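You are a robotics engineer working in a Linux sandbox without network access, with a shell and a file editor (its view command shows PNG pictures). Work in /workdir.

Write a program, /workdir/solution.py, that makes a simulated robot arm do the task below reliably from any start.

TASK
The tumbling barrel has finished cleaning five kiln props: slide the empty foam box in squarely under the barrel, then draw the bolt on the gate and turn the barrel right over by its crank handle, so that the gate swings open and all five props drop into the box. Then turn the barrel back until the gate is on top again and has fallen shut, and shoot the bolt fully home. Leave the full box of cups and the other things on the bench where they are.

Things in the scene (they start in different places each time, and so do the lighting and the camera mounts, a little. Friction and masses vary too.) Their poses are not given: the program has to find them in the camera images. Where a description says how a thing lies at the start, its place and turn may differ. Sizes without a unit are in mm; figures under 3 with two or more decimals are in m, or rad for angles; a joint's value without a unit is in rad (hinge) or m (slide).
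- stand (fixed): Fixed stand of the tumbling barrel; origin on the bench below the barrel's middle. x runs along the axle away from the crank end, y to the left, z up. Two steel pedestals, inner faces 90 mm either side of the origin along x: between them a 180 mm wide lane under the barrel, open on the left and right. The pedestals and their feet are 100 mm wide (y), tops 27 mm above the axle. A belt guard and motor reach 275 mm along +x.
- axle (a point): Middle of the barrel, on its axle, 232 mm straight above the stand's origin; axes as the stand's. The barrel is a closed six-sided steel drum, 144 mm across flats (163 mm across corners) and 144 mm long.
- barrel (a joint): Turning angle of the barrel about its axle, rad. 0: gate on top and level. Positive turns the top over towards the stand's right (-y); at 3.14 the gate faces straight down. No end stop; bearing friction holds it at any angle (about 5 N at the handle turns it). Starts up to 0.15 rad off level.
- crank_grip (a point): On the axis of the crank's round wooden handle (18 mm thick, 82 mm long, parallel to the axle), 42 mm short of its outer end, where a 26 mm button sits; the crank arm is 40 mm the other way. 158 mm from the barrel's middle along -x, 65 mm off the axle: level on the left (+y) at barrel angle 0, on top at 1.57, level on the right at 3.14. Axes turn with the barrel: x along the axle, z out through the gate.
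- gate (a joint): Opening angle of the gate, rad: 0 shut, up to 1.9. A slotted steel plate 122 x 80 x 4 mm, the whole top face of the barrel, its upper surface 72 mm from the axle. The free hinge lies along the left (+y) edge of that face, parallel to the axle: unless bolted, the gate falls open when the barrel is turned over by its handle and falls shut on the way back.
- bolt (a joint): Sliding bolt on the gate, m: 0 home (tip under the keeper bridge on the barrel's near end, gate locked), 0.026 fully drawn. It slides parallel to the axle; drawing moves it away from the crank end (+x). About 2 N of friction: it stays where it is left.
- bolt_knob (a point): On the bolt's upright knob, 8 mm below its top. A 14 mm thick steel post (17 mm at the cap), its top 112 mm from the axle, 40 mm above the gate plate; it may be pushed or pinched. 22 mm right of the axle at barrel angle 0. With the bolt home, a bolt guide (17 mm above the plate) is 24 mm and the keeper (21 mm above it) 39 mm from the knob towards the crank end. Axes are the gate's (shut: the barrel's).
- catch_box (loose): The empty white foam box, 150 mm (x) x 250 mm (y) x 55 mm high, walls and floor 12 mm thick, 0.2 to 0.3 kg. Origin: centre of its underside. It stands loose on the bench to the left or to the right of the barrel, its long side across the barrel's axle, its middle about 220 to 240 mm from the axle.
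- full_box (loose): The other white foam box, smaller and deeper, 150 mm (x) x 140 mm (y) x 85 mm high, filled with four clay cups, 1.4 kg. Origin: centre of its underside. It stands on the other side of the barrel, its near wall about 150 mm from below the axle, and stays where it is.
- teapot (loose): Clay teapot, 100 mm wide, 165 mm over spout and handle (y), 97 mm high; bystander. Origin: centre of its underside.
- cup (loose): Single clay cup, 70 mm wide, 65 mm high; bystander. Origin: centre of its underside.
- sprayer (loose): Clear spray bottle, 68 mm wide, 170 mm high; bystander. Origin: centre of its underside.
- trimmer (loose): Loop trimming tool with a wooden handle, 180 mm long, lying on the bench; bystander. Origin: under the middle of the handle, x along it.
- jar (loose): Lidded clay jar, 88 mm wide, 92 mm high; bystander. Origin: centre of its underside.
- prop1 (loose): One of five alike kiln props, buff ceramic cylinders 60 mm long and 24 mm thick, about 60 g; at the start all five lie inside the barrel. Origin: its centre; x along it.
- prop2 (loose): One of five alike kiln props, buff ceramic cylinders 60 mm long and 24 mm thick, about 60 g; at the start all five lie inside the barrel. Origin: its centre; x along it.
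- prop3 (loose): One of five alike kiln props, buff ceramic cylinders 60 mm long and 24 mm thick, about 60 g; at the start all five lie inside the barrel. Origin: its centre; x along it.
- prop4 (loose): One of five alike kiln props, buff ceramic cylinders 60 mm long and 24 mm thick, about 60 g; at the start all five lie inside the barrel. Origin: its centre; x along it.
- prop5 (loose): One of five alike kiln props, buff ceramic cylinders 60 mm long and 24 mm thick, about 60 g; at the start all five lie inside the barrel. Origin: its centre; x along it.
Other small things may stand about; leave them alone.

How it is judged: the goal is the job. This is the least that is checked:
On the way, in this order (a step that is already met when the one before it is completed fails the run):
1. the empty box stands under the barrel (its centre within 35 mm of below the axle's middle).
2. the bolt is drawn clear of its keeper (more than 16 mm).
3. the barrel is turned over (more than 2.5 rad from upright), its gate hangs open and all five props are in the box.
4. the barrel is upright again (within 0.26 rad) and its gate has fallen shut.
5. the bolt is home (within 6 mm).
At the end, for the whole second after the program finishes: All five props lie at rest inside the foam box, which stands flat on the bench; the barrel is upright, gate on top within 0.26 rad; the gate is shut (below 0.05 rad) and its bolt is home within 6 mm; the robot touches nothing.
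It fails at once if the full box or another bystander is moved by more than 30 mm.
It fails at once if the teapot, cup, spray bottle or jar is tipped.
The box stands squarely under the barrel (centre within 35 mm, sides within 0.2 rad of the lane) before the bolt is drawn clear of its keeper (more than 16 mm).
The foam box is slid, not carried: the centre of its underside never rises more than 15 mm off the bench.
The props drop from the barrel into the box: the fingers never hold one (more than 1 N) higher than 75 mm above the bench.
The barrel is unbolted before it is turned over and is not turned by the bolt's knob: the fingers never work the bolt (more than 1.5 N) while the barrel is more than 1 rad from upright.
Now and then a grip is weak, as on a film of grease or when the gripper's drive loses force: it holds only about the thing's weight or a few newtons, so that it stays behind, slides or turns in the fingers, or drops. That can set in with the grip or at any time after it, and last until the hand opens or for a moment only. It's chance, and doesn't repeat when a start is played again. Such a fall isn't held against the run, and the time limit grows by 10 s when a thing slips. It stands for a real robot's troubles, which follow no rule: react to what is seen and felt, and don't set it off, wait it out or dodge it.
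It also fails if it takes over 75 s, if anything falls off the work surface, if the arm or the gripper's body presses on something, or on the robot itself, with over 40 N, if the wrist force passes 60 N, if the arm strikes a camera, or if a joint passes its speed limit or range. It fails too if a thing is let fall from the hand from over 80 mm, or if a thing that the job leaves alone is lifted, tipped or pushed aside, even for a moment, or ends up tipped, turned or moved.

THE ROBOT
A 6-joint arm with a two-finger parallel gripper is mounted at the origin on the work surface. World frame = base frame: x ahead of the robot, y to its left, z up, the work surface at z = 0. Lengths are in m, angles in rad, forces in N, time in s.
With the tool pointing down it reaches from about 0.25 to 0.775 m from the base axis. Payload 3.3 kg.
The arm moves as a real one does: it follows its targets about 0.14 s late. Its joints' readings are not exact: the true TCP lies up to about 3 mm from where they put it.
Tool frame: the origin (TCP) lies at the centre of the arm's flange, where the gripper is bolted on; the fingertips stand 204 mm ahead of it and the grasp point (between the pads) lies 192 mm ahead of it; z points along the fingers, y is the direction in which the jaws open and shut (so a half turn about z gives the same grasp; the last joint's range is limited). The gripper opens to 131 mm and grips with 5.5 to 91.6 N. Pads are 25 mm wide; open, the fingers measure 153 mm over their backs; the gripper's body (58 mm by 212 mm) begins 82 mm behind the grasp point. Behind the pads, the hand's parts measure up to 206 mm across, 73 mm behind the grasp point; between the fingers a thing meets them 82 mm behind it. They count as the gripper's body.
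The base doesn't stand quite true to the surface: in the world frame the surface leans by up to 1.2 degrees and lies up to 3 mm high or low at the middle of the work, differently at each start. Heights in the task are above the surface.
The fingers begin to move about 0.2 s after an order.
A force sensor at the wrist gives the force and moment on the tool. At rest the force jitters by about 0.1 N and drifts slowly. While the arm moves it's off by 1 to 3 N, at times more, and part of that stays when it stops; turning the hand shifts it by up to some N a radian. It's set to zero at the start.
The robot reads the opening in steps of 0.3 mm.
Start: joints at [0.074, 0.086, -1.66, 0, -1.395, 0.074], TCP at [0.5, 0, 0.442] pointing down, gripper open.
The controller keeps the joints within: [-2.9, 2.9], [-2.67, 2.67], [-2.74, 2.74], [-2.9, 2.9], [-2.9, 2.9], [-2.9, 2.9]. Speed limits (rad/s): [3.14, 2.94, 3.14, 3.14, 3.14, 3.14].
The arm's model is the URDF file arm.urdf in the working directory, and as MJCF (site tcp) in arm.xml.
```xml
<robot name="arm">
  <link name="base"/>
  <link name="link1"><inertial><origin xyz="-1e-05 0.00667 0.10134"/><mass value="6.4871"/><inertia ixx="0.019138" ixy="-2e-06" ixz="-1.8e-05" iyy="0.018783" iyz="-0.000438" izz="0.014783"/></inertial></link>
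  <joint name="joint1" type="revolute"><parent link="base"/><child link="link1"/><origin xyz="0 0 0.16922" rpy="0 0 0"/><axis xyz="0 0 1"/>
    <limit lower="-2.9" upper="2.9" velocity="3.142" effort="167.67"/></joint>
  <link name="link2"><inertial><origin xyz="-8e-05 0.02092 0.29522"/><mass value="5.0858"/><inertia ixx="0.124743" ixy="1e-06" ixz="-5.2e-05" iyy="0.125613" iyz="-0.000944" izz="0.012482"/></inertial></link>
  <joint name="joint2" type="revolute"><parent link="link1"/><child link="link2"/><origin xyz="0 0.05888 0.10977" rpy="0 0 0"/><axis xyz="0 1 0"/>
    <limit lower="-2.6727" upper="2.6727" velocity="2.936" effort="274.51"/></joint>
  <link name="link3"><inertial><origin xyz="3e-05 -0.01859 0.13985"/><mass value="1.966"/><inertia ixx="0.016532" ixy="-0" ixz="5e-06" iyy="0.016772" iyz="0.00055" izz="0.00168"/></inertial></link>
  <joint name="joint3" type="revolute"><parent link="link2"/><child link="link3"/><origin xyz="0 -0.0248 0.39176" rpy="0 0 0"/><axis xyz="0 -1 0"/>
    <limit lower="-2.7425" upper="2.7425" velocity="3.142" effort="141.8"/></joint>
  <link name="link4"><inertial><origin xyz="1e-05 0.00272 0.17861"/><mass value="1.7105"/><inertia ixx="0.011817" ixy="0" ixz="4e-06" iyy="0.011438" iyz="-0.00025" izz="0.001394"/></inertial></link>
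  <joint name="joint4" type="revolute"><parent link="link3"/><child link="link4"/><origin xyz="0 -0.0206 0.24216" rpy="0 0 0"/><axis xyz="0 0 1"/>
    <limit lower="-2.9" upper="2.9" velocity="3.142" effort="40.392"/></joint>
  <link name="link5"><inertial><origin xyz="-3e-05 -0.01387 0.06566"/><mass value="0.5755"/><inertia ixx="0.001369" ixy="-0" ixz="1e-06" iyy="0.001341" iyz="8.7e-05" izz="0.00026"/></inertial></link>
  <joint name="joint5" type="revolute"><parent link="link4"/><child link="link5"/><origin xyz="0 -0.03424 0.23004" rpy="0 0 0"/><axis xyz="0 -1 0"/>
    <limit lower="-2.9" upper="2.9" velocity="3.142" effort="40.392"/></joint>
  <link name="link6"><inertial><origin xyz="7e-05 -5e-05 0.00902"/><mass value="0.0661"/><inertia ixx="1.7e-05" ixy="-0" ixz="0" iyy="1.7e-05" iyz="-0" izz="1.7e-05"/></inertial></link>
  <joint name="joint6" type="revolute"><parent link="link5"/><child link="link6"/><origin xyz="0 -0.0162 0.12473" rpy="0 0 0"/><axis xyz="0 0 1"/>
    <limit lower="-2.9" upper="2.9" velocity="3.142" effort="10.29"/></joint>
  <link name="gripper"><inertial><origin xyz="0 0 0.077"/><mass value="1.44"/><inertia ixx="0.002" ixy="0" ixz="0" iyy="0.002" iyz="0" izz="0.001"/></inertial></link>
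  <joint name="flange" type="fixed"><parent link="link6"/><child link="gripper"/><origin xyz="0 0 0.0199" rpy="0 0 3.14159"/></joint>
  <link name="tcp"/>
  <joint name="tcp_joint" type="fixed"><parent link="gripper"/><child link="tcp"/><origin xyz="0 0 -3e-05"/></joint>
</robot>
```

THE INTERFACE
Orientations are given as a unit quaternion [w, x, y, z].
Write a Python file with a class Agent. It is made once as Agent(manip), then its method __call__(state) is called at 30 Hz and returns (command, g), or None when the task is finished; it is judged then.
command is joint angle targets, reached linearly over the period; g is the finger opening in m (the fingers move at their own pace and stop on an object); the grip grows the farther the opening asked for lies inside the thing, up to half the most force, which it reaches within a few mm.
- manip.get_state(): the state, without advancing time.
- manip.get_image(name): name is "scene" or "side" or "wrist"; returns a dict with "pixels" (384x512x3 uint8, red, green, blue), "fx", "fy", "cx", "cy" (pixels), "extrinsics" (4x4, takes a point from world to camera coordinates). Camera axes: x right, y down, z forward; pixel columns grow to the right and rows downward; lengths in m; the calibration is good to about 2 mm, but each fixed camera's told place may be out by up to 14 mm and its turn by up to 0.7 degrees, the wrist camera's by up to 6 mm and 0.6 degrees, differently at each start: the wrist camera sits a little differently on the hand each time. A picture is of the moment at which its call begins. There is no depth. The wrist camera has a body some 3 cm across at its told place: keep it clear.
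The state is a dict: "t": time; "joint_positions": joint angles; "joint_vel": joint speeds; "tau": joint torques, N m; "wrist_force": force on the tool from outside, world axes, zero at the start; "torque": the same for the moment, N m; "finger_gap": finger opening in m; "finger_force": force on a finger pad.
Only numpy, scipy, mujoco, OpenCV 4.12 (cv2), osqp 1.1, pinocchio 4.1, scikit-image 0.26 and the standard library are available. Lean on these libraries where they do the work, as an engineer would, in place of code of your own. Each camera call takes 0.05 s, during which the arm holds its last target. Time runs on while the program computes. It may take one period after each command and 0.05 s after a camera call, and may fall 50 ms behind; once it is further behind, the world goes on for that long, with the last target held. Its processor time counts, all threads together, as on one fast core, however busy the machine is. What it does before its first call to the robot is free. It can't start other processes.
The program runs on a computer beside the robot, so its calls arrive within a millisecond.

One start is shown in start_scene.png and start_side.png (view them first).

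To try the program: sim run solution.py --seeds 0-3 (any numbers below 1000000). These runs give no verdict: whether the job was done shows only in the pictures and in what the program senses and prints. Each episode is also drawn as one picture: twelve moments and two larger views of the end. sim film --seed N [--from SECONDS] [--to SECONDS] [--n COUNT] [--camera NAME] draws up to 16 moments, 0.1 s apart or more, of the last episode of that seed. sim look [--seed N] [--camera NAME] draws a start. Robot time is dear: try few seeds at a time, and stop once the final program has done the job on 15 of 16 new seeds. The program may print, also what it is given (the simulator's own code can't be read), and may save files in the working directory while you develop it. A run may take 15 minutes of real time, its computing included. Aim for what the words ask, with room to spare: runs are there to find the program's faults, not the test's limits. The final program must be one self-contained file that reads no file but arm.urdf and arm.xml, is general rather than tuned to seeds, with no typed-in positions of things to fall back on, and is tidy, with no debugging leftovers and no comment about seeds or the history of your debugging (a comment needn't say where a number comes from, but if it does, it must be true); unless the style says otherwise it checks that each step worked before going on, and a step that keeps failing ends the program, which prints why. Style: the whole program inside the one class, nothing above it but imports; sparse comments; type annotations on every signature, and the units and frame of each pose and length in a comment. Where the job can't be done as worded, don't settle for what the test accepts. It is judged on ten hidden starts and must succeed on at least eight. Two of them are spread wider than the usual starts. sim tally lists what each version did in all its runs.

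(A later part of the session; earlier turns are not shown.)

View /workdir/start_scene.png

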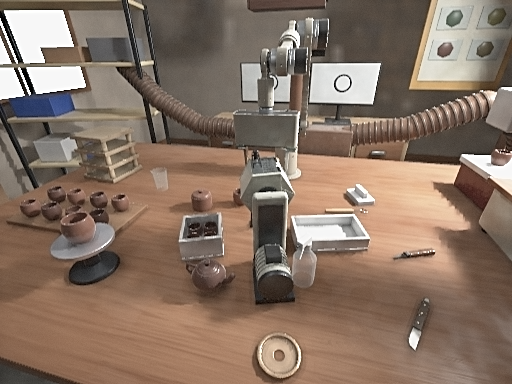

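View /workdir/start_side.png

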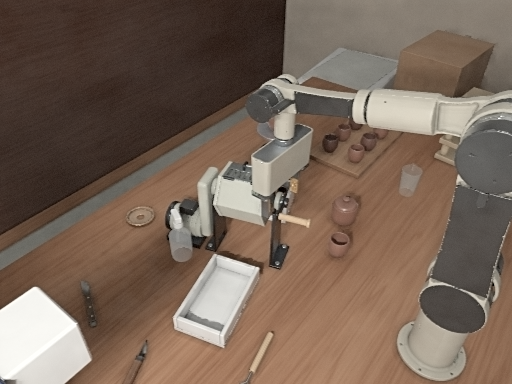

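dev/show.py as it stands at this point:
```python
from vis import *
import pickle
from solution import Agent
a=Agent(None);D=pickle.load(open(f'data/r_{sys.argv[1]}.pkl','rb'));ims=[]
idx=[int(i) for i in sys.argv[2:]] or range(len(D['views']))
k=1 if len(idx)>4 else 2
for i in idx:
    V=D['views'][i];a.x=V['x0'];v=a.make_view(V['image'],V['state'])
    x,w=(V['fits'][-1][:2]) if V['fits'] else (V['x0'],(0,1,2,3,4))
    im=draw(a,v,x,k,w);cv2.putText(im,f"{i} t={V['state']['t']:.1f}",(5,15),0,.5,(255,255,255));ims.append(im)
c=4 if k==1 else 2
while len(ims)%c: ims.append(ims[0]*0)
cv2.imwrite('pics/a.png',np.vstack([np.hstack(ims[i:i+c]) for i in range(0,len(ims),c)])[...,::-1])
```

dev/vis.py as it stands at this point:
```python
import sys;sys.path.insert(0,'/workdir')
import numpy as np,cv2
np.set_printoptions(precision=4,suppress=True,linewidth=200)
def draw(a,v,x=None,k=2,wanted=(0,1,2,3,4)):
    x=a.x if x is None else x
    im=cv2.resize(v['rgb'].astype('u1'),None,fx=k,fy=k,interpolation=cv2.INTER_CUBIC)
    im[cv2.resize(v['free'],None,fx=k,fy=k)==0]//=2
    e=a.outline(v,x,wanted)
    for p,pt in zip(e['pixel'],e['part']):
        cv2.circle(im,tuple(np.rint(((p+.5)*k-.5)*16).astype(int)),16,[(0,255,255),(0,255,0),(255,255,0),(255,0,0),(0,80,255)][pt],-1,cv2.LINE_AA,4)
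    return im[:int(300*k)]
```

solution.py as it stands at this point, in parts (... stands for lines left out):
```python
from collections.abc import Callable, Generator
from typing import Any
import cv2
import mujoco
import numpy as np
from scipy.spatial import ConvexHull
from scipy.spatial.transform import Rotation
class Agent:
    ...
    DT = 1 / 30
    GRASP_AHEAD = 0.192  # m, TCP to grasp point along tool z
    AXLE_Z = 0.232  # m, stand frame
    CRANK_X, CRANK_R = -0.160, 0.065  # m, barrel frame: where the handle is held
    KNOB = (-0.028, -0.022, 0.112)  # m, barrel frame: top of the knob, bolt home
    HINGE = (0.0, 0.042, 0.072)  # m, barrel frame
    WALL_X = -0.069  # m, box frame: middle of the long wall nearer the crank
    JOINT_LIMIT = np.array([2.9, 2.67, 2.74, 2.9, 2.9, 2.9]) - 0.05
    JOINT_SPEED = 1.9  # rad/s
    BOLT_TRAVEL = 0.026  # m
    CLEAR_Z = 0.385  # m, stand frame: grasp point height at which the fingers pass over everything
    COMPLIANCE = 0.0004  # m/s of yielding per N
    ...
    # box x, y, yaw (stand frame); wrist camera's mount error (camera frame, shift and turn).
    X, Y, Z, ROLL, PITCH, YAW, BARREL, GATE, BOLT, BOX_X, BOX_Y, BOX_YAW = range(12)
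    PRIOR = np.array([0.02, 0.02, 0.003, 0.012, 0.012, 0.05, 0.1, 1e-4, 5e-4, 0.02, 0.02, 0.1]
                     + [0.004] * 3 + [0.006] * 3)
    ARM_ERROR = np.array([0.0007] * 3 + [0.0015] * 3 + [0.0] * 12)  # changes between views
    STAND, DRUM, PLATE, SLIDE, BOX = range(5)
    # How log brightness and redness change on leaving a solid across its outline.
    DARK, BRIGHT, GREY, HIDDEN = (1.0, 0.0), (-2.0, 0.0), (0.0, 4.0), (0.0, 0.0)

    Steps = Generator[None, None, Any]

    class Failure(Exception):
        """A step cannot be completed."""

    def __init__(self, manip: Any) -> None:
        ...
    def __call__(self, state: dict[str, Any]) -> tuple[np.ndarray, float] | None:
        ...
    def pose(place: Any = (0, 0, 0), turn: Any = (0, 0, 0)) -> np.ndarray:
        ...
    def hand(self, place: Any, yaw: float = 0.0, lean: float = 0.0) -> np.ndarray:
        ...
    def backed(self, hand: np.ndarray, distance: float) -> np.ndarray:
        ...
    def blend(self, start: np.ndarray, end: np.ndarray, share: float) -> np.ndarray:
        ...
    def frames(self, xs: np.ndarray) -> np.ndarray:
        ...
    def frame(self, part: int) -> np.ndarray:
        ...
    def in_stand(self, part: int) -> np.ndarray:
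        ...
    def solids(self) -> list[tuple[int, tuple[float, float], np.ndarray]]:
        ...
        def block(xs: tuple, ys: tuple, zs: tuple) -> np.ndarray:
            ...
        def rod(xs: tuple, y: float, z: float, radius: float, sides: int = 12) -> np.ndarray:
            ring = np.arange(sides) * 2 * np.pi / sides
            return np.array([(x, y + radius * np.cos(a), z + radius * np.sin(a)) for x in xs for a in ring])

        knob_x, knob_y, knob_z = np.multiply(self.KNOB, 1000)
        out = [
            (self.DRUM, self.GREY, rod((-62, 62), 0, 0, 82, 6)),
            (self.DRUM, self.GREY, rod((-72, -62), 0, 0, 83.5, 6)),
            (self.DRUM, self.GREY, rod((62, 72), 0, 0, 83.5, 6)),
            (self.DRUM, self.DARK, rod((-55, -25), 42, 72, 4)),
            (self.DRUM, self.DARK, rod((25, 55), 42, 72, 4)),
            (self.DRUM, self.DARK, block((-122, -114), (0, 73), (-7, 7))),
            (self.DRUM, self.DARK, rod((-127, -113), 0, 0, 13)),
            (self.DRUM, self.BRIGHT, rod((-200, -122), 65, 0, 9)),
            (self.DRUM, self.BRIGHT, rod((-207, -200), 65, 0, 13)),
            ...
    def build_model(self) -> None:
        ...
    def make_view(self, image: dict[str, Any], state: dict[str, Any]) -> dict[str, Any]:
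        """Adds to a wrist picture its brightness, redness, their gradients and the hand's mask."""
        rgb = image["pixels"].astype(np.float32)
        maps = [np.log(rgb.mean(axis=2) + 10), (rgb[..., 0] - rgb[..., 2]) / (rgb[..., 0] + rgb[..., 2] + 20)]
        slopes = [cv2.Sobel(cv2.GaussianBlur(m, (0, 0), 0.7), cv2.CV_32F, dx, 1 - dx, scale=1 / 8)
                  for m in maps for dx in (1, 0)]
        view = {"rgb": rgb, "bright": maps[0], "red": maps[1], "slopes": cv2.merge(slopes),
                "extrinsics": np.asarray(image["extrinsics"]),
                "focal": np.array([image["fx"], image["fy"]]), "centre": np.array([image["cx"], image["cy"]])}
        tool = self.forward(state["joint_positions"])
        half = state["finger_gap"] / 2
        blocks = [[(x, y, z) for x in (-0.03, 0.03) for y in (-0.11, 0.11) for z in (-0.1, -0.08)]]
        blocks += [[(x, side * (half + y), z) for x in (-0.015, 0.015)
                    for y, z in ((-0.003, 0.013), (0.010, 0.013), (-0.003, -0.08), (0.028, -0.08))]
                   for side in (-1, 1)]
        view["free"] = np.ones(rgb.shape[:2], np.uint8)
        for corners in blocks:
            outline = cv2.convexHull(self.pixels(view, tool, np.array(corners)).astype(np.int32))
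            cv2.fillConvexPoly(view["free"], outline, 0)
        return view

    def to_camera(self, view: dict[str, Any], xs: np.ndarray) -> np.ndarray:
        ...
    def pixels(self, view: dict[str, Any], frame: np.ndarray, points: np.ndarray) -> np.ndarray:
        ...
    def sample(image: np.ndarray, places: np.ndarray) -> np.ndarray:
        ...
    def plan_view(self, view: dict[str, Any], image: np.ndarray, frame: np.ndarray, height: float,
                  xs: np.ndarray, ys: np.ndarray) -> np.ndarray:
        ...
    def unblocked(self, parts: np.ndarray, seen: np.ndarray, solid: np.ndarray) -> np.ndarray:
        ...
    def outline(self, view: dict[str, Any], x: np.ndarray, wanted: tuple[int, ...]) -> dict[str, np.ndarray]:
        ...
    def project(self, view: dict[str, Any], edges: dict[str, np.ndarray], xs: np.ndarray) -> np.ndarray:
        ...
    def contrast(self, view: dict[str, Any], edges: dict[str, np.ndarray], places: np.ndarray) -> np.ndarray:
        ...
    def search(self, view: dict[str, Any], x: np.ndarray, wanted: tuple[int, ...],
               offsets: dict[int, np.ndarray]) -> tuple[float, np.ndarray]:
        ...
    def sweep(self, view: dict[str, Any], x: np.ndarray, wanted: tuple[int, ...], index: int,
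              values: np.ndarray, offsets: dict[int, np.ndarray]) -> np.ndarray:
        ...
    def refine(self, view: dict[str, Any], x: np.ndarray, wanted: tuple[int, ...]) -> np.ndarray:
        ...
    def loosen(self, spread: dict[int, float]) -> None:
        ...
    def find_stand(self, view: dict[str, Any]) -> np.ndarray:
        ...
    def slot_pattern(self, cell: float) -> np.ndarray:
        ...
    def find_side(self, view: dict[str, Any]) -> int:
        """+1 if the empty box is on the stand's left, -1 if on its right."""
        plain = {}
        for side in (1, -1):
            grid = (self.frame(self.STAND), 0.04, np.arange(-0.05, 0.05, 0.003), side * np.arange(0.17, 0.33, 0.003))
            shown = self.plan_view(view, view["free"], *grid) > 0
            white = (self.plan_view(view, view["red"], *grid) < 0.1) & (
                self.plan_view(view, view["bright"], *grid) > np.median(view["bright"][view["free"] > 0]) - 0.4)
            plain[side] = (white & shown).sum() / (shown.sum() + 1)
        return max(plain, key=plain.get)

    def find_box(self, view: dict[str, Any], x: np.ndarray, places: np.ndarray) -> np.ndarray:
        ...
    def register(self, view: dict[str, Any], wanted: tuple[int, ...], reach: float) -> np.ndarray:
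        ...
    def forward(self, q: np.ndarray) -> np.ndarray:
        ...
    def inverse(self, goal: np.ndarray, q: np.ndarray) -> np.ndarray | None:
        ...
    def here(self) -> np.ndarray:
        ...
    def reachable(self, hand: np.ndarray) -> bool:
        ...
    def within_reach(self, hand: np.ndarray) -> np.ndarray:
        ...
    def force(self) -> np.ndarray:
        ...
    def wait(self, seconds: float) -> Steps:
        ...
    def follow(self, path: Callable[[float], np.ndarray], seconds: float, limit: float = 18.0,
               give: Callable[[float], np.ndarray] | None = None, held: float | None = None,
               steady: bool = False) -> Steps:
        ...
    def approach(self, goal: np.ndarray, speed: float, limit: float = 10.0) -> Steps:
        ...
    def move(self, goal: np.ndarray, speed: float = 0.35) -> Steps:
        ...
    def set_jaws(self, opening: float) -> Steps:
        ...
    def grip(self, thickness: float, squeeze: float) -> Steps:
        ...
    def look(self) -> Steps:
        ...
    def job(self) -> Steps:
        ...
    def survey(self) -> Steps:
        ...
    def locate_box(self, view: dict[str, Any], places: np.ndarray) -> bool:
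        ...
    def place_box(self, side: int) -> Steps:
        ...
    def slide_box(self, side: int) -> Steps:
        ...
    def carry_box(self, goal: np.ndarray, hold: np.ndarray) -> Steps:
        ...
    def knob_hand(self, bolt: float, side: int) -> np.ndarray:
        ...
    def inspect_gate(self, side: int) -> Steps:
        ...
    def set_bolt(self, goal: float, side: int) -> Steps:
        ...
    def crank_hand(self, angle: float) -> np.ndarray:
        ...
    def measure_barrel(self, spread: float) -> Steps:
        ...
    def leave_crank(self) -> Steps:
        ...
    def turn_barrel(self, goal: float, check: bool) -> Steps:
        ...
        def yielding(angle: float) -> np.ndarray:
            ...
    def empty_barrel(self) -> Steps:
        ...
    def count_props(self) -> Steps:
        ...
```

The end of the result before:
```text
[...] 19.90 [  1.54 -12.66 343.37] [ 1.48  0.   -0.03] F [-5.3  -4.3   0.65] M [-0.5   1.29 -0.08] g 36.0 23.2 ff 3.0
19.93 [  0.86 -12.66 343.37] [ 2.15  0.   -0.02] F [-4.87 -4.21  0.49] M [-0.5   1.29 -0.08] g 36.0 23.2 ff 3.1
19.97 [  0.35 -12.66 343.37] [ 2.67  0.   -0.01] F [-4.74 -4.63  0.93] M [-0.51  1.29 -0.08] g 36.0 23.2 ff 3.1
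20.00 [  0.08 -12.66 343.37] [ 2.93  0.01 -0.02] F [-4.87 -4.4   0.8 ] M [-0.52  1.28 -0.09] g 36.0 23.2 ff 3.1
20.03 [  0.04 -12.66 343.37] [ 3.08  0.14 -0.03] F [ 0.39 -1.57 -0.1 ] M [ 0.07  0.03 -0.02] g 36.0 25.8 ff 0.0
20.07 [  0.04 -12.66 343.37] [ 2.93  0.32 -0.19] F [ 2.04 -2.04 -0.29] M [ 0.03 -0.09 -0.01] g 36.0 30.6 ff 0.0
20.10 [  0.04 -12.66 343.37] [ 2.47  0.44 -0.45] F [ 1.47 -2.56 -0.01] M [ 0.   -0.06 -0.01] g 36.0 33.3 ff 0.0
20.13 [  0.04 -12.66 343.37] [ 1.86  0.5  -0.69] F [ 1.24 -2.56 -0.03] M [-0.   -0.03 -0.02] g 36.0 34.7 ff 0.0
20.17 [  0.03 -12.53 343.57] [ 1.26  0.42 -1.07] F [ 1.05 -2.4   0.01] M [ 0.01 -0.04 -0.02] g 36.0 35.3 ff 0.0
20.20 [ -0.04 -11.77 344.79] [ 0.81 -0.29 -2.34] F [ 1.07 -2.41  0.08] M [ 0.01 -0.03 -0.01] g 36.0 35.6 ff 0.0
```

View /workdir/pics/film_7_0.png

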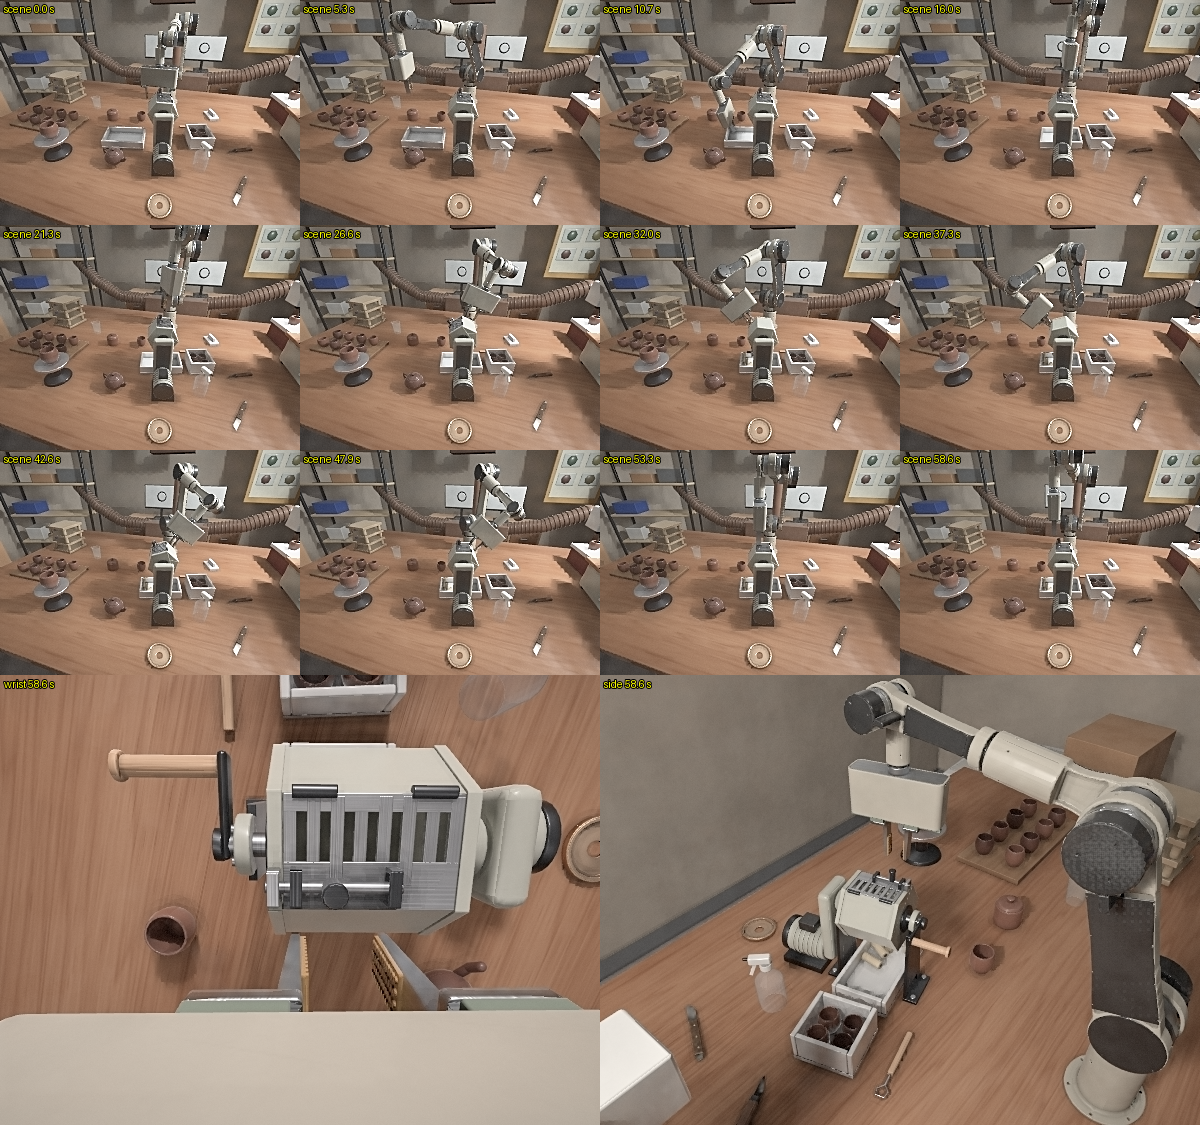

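```bash
cd /workdir; python dev/show.py b58e9ad0 7 10 14 15
```

View /workdir/pics/a.png

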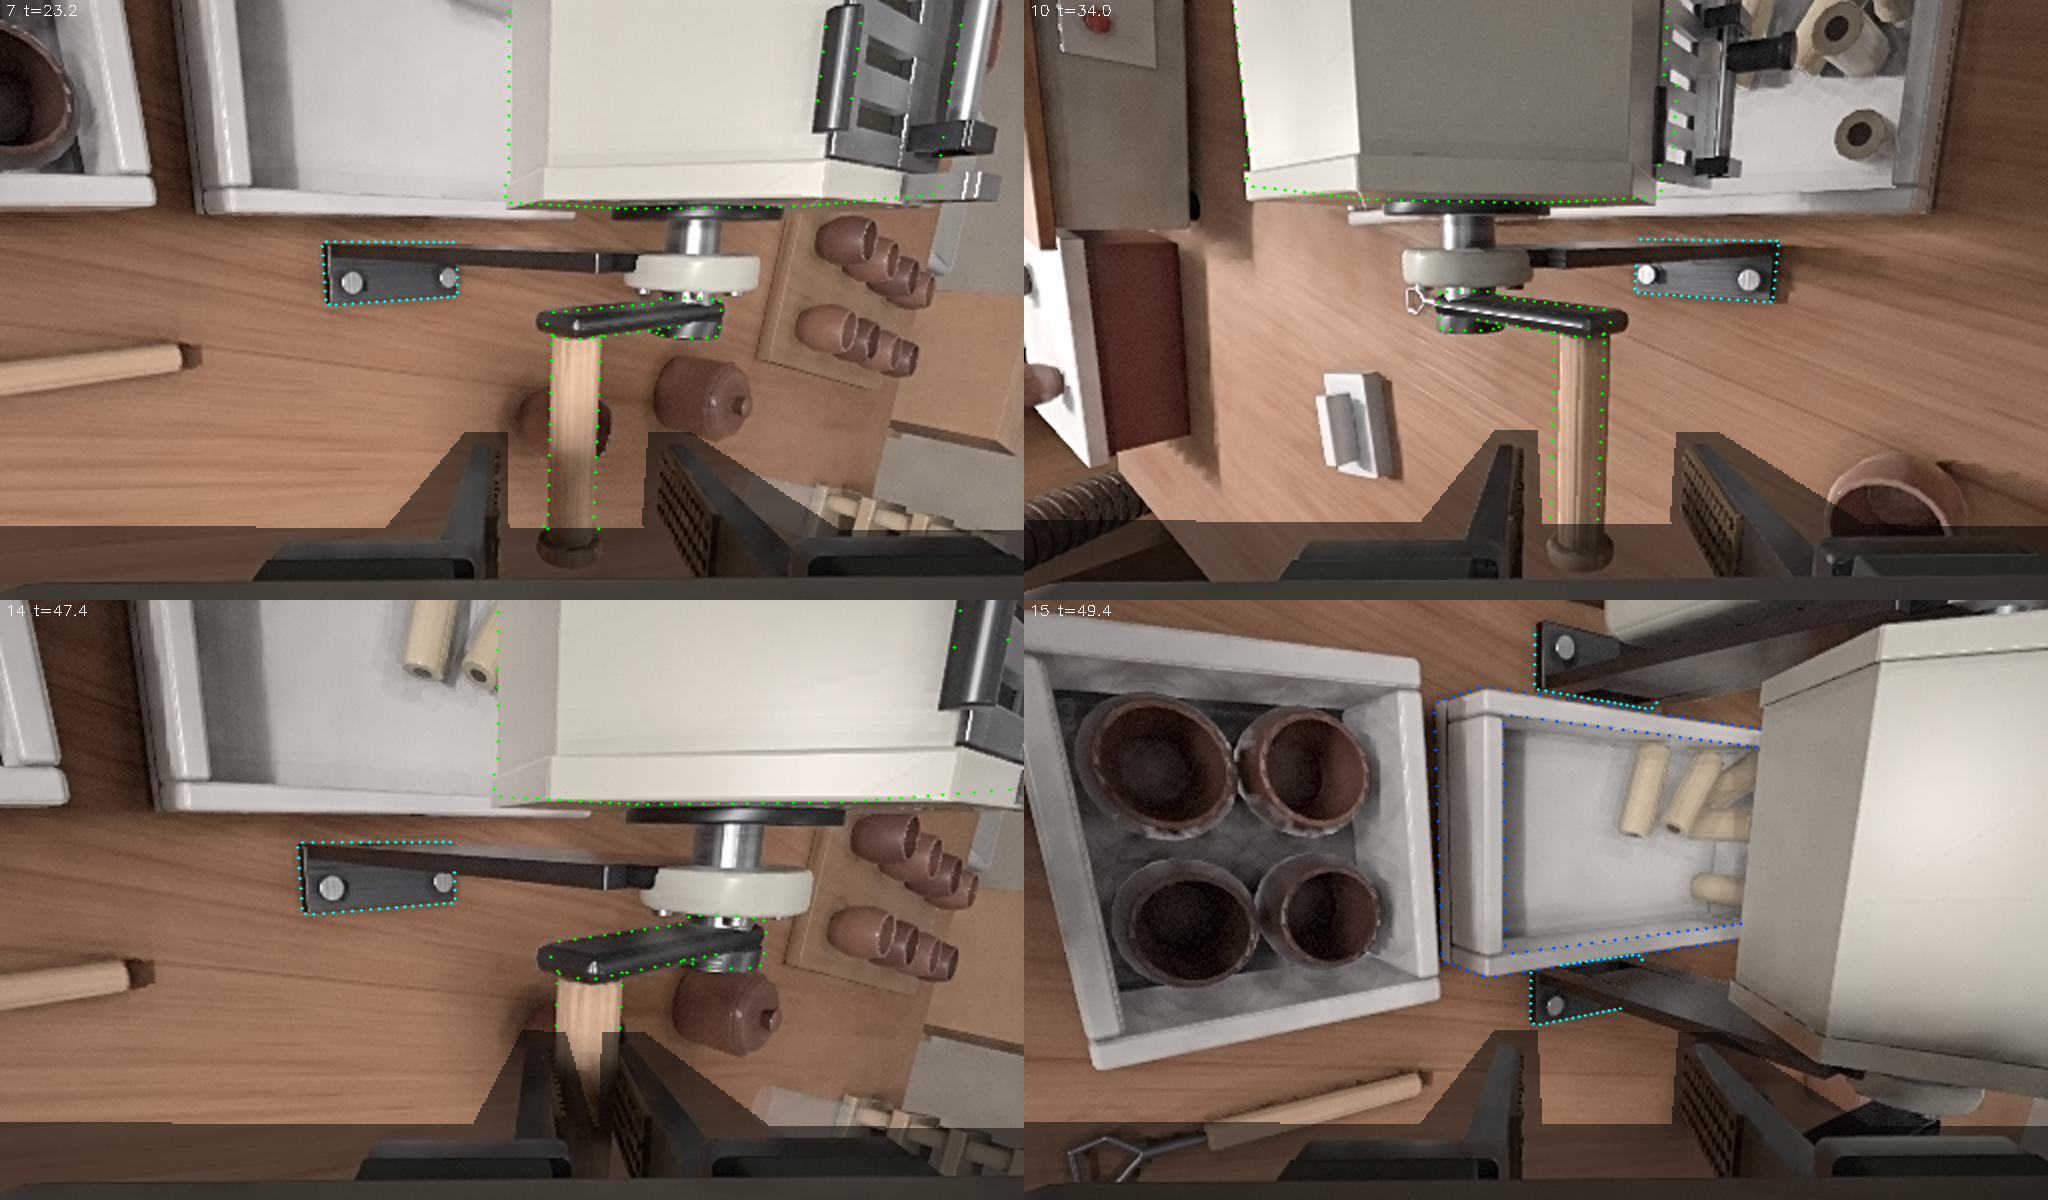

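```bash
cd /workdir; python - <<'E'
s=open('solution.py').read()
s=s.replace("(rgb[..., 0] - rgb[..., 2]) / (rgb[..., 0] + rgb[..., 2] + 20)","(rgb[..., 0] - rgb[..., 1]) / (rgb[..., 0] + rgb[..., 1] + 20)")
s=s.replace("DARK, BRIGHT, GREY, HIDDEN = (1.0, 0.0), (-2.0, 0.0), (0.0, 4.0), (0.0, 0.0)","DARK, BUFF, GREY, HIDDEN = (1.0, 0.0), (0.0, 8.0), (0.0, 6.0), (0.0, 0.0)").replace("self.BRIGHT","self.BUFF")
s=s.replace("block((-122, -114), (0, 73), (-7, 7))","block((-122, -114), (-10, 76), (-7.5, 7.5))")
s=s.replace('*grid) < 0.1)','*grid) < 0.06)')
open('solution.py','w').write(s)
E
cat > dev/reg.py <<'E'
from vis import *
import pickle,glob,collections
from solution import Agent
a=Agent(None);acc=collections.defaultdict(list);rad=[]
a.ARM_ERROR=np.array([.004]*3+[.01]*3+[.02,0,.001,.003,.003,.01]+[0]*6)
for f in glob.glob('data/r_*.pkl'):
  D=pickle.load(open(f,'rb'))
  for i,V in enumerate(D['views']):
    if not V['fits']: continue
    a.x=V['fits'][-1][0].copy();a.cov=np.eye(18)*1e-12;v=a.make_view(V['image'],V['state'])
    w=tuple(sorted(set(sum((F[1] for F in V['fits']),()))))
    m=a.refine(v,a.x,w);m=a.refine(v,a.x,w);
    if len(sys.argv)>1: print(i,m.round(2),a.x[6])
    e=a.outline(v,a.x,w);sh=np.arange(-4,4.1,.25);p=a.contrast(v,e,e['pixel']+sh[:,None,None]*e['normal']);b=p.argmax(0);ok=(p.max(0)>.04)&(abs(sh[b])<3.9)
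    P=a.to_camera(v,a.x[None])[0]@a.frames(a.x[None])[0];z=np.einsum('nj,nj->n',P[e['part'],2,:3],e['point'])+P[e['part'],2,3]
    out=np.einsum('nji,nj->ni',P[e['part'],:2,:3],e['normal'])
    for k in np.nonzero(ok)[0]:
        ax=abs(out[k]).argmax();acc[(e['solid'][k],'xyz'[ax]+'-+'[int(out[k,ax]>0)])].append((sh[b[k]]*z[k]/.307,sh[b[k]],p[b[k],k]))
        r=(e['pixel'][k]-v['centre']);n=np.linalg.norm(r);c=r@e['normal'][k]/n
        if abs(c)>.7: rad.append((n,sh[b[k]]/c))
for k in sorted(acc):
    A=np.array(acc[k])
    if len(A)>15: print(int(k[0]),k[1],len(A),'mm %.2f px %.2f mad %.2f str %.2f'%(np.median(A[:,0]),np.median(A[:,1]),np.median(abs(A[:,1]-np.median(A[:,1]))),np.median(A[:,2])))
rad=np.array(rad)
for r in range(0,320,40):
    k=(rad[:,0]>=r)&(rad[:,0]<r+40);print(r,k.sum(),np.mean(np.clip(rad[k,1],-1.5,1.5)) if k.any() else '')
E
python dev/reg.py v
```

```text
0 [0.   0.72 0.94 1.   0.  ] -0.04522331136474574
1 [0.89 0.56 0.89 0.68 0.97] -0.05342626334734513
2 [0.   0.   0.   0.   0.87] -0.05945657886819641
3 [0.   0.   0.   0.   0.78] -0.05979895992961518
4 [0.9 0.  0.  0.  0.7] -0.0624060963732994
5 [0.   0.6  0.91 0.82 0.  ] -0.07057221692569995
6 [0.   0.69 0.92 0.75 0.  ] -0.07314671998559384
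7 [0.81 0.53 0.   0.   0.  ] -0.07725930963722173
8 [0.7  0.39 0.   0.   0.  ] 0.8018898777853923
9 [0.64 0.32 0.   0.   0.  ] 3.0974785538875174
10 [0.73 0.48 0.   0.   0.  ] 2.976726163920471
11 [0.76 0.44 0.   0.   0.  ] 3.0846009146373015
12 [0.89 0.51 0.   0.   0.  ] 0.13069506466671144
13 [0.89 0.53 0.   0.   0.  ] 0.08925398783617382
14 [0.91 0.57 0.   0.   0.  ] -0.02754470298755652
15 [0.77 0.   0.   0.   0.86] -0.022372935309826366
16 [0.   0.63 0.95 0.68 0.  ] 0.016017949142924773
17 [0.   0.62 0.88 0.79 0.  ] 0.01630094051353796
0 y+ 73 mm -0.36 px -0.25 mad 0.50 str 0.19
0 y- 68 mm -0.55 px -0.50 mad 0.25 str 0.14
1 x- 358 mm 0.00 px 0.00 mad 0.50 str 0.14
1 y- 28 mm 0.25 px 0.25 mad 0.25 str 0.13
2 x+ 126 mm 0.20 px 0.25 mad 0.25 str 0.16
2 y+ 40 mm 0.00 px 0.00 mad 0.25 str 0.20
2 y- 34 mm 0.00 px 0.00 mad 0.25 str 0.14
3 y+ 29 mm -0.18 px -0.25 mad 0.75 str 0.43
3 y- 24 mm 0.96 px 1.25 mad 0.25 str 0.33
4 y+ 20 mm -1.72 px -1.62 mad 1.88 str 0.35
5 x+ 120 mm 0.51 px 0.75 mad 1.00 str 0.25
5 x- 115 mm 0.00 px 0.00 mad 1.00 str 0.32
6 x+ 30 mm 0.18 px 0.25 mad 1.12 str 0.36
6 x- 58 mm -0.58 px -0.75 mad 1.25 str 0.20
6 y- 24 mm 1.54 px 1.50 mad 0.62 str 0.39
7 y+ 89 mm 0.00 px 0.00 mad 0.25 str 0.15
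7 y- 97 mm -1.71 px -1.50 mad 0.75 str 0.09
8 x- 19 mm -2.11 px -2.00 mad 1.00 str 0.08
10 x+ 21 mm 0.19 px 0.25 mad 0.50 str 0.14
10 x- 25 mm 0.00 px 0.00 mad 0.25 str 0.18
11 x+ 25 mm 0.28 px 0.25 mad 0.25 str 0.21
11 x- 26 mm 0.30 px 0.38 mad 1.88 str 0.18
12 x+ 44 mm -0.09 px -0.12 mad 0.38 str 0.24
12 x- 38 mm -0.18 px -0.25 mad 0.25 str 0.22
12 y+ 38 mm -1.36 px -1.62 mad 0.88 str 0.19
12 y- 37 mm -0.35 px -0.50 mad 0.25 str 0.14
17 x+ 158 mm -1.19 px -0.75 mad 0.88 str 0.28
17 x- 178 mm 0.00 px 0.00 mad 0.25 str 0.10
17 y+ 49 mm 0.00 px 0.00 mad 0.25 str 0.35
17 y- 50 mm 0.26 px 0.25 mad 0.50 str 0.20
18 x- 18 mm -1.15 px -0.88 mad 2.38 str 0.37
19 x+ 82 mm -0.28 px -0.25 mad 0.25 str 0.20
19 x- 96 mm 0.00 px 0.00 mad 0.25 str 0.17
19 y+ 36 mm 0.00 px 0.00 mad 0.25 str 0.19
19 y- 56 mm 0.00 px 0.00 mad 0.25 str 0.13
20 x+ 67 mm 0.85 px 0.75 mad 0.50 str 0.09
20 x- 53 mm 0.85 px 0.50 mad 1.50 str 0.07
20 y+ 22 mm 0.28 px 0.25 mad 0.25 str 0.24
20 y- 20 mm 0.37 px 0.50 mad 0.25 str 0.09
21 x+ 32 mm -0.79 px -0.75 mad 0.25 str 0.37
21 x- 33 mm 0.30 px 0.25 mad 0.25 str 0.31
22 x+ 36 mm -0.88 px -1.00 mad 0.25 str 0.40
22 x- 32 mm -0.20 px -0.25 mad 0.25 str 0.40
23 x+ 32 mm -0.62 px -0.75 mad 0.25 str 0.41
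23 x- 34 mm -0.30 px -0.25 mad 0.25 str 0.39
24 x+ 29 mm -0.60 px -0.75 mad 0.25 str 0.39
24 x- 28 mm -0.34 px -0.38 mad 0.38 str 0.37
25 x+ 28 mm -0.61 px -0.75 mad 0.25 str 0.36
25 x- 27 mm -0.60 px -0.75 mad 0.25 str 0.38
26 x+ 33 mm -0.39 px -0.50 mad 0.25 str 0.34
26 x- 30 mm -0.83 px -0.88 mad 0.12 str 0.39
27 x+ 36 mm -0.21 px -0.25 mad 0.25 str 0.31
27 x- 36 mm -0.80 px -0.75 mad 0.25 str 0.35
0 297 -0.08984322153759522
40 507 -0.06798950689798904
80 553 -0.18983956338469354
120 276 0.1273789738743312
160 59 -0.12944437479050364
200 26 -0.03206769138784598
240 5 -0.2022076569904248
280 2 0.5756397420629493
```

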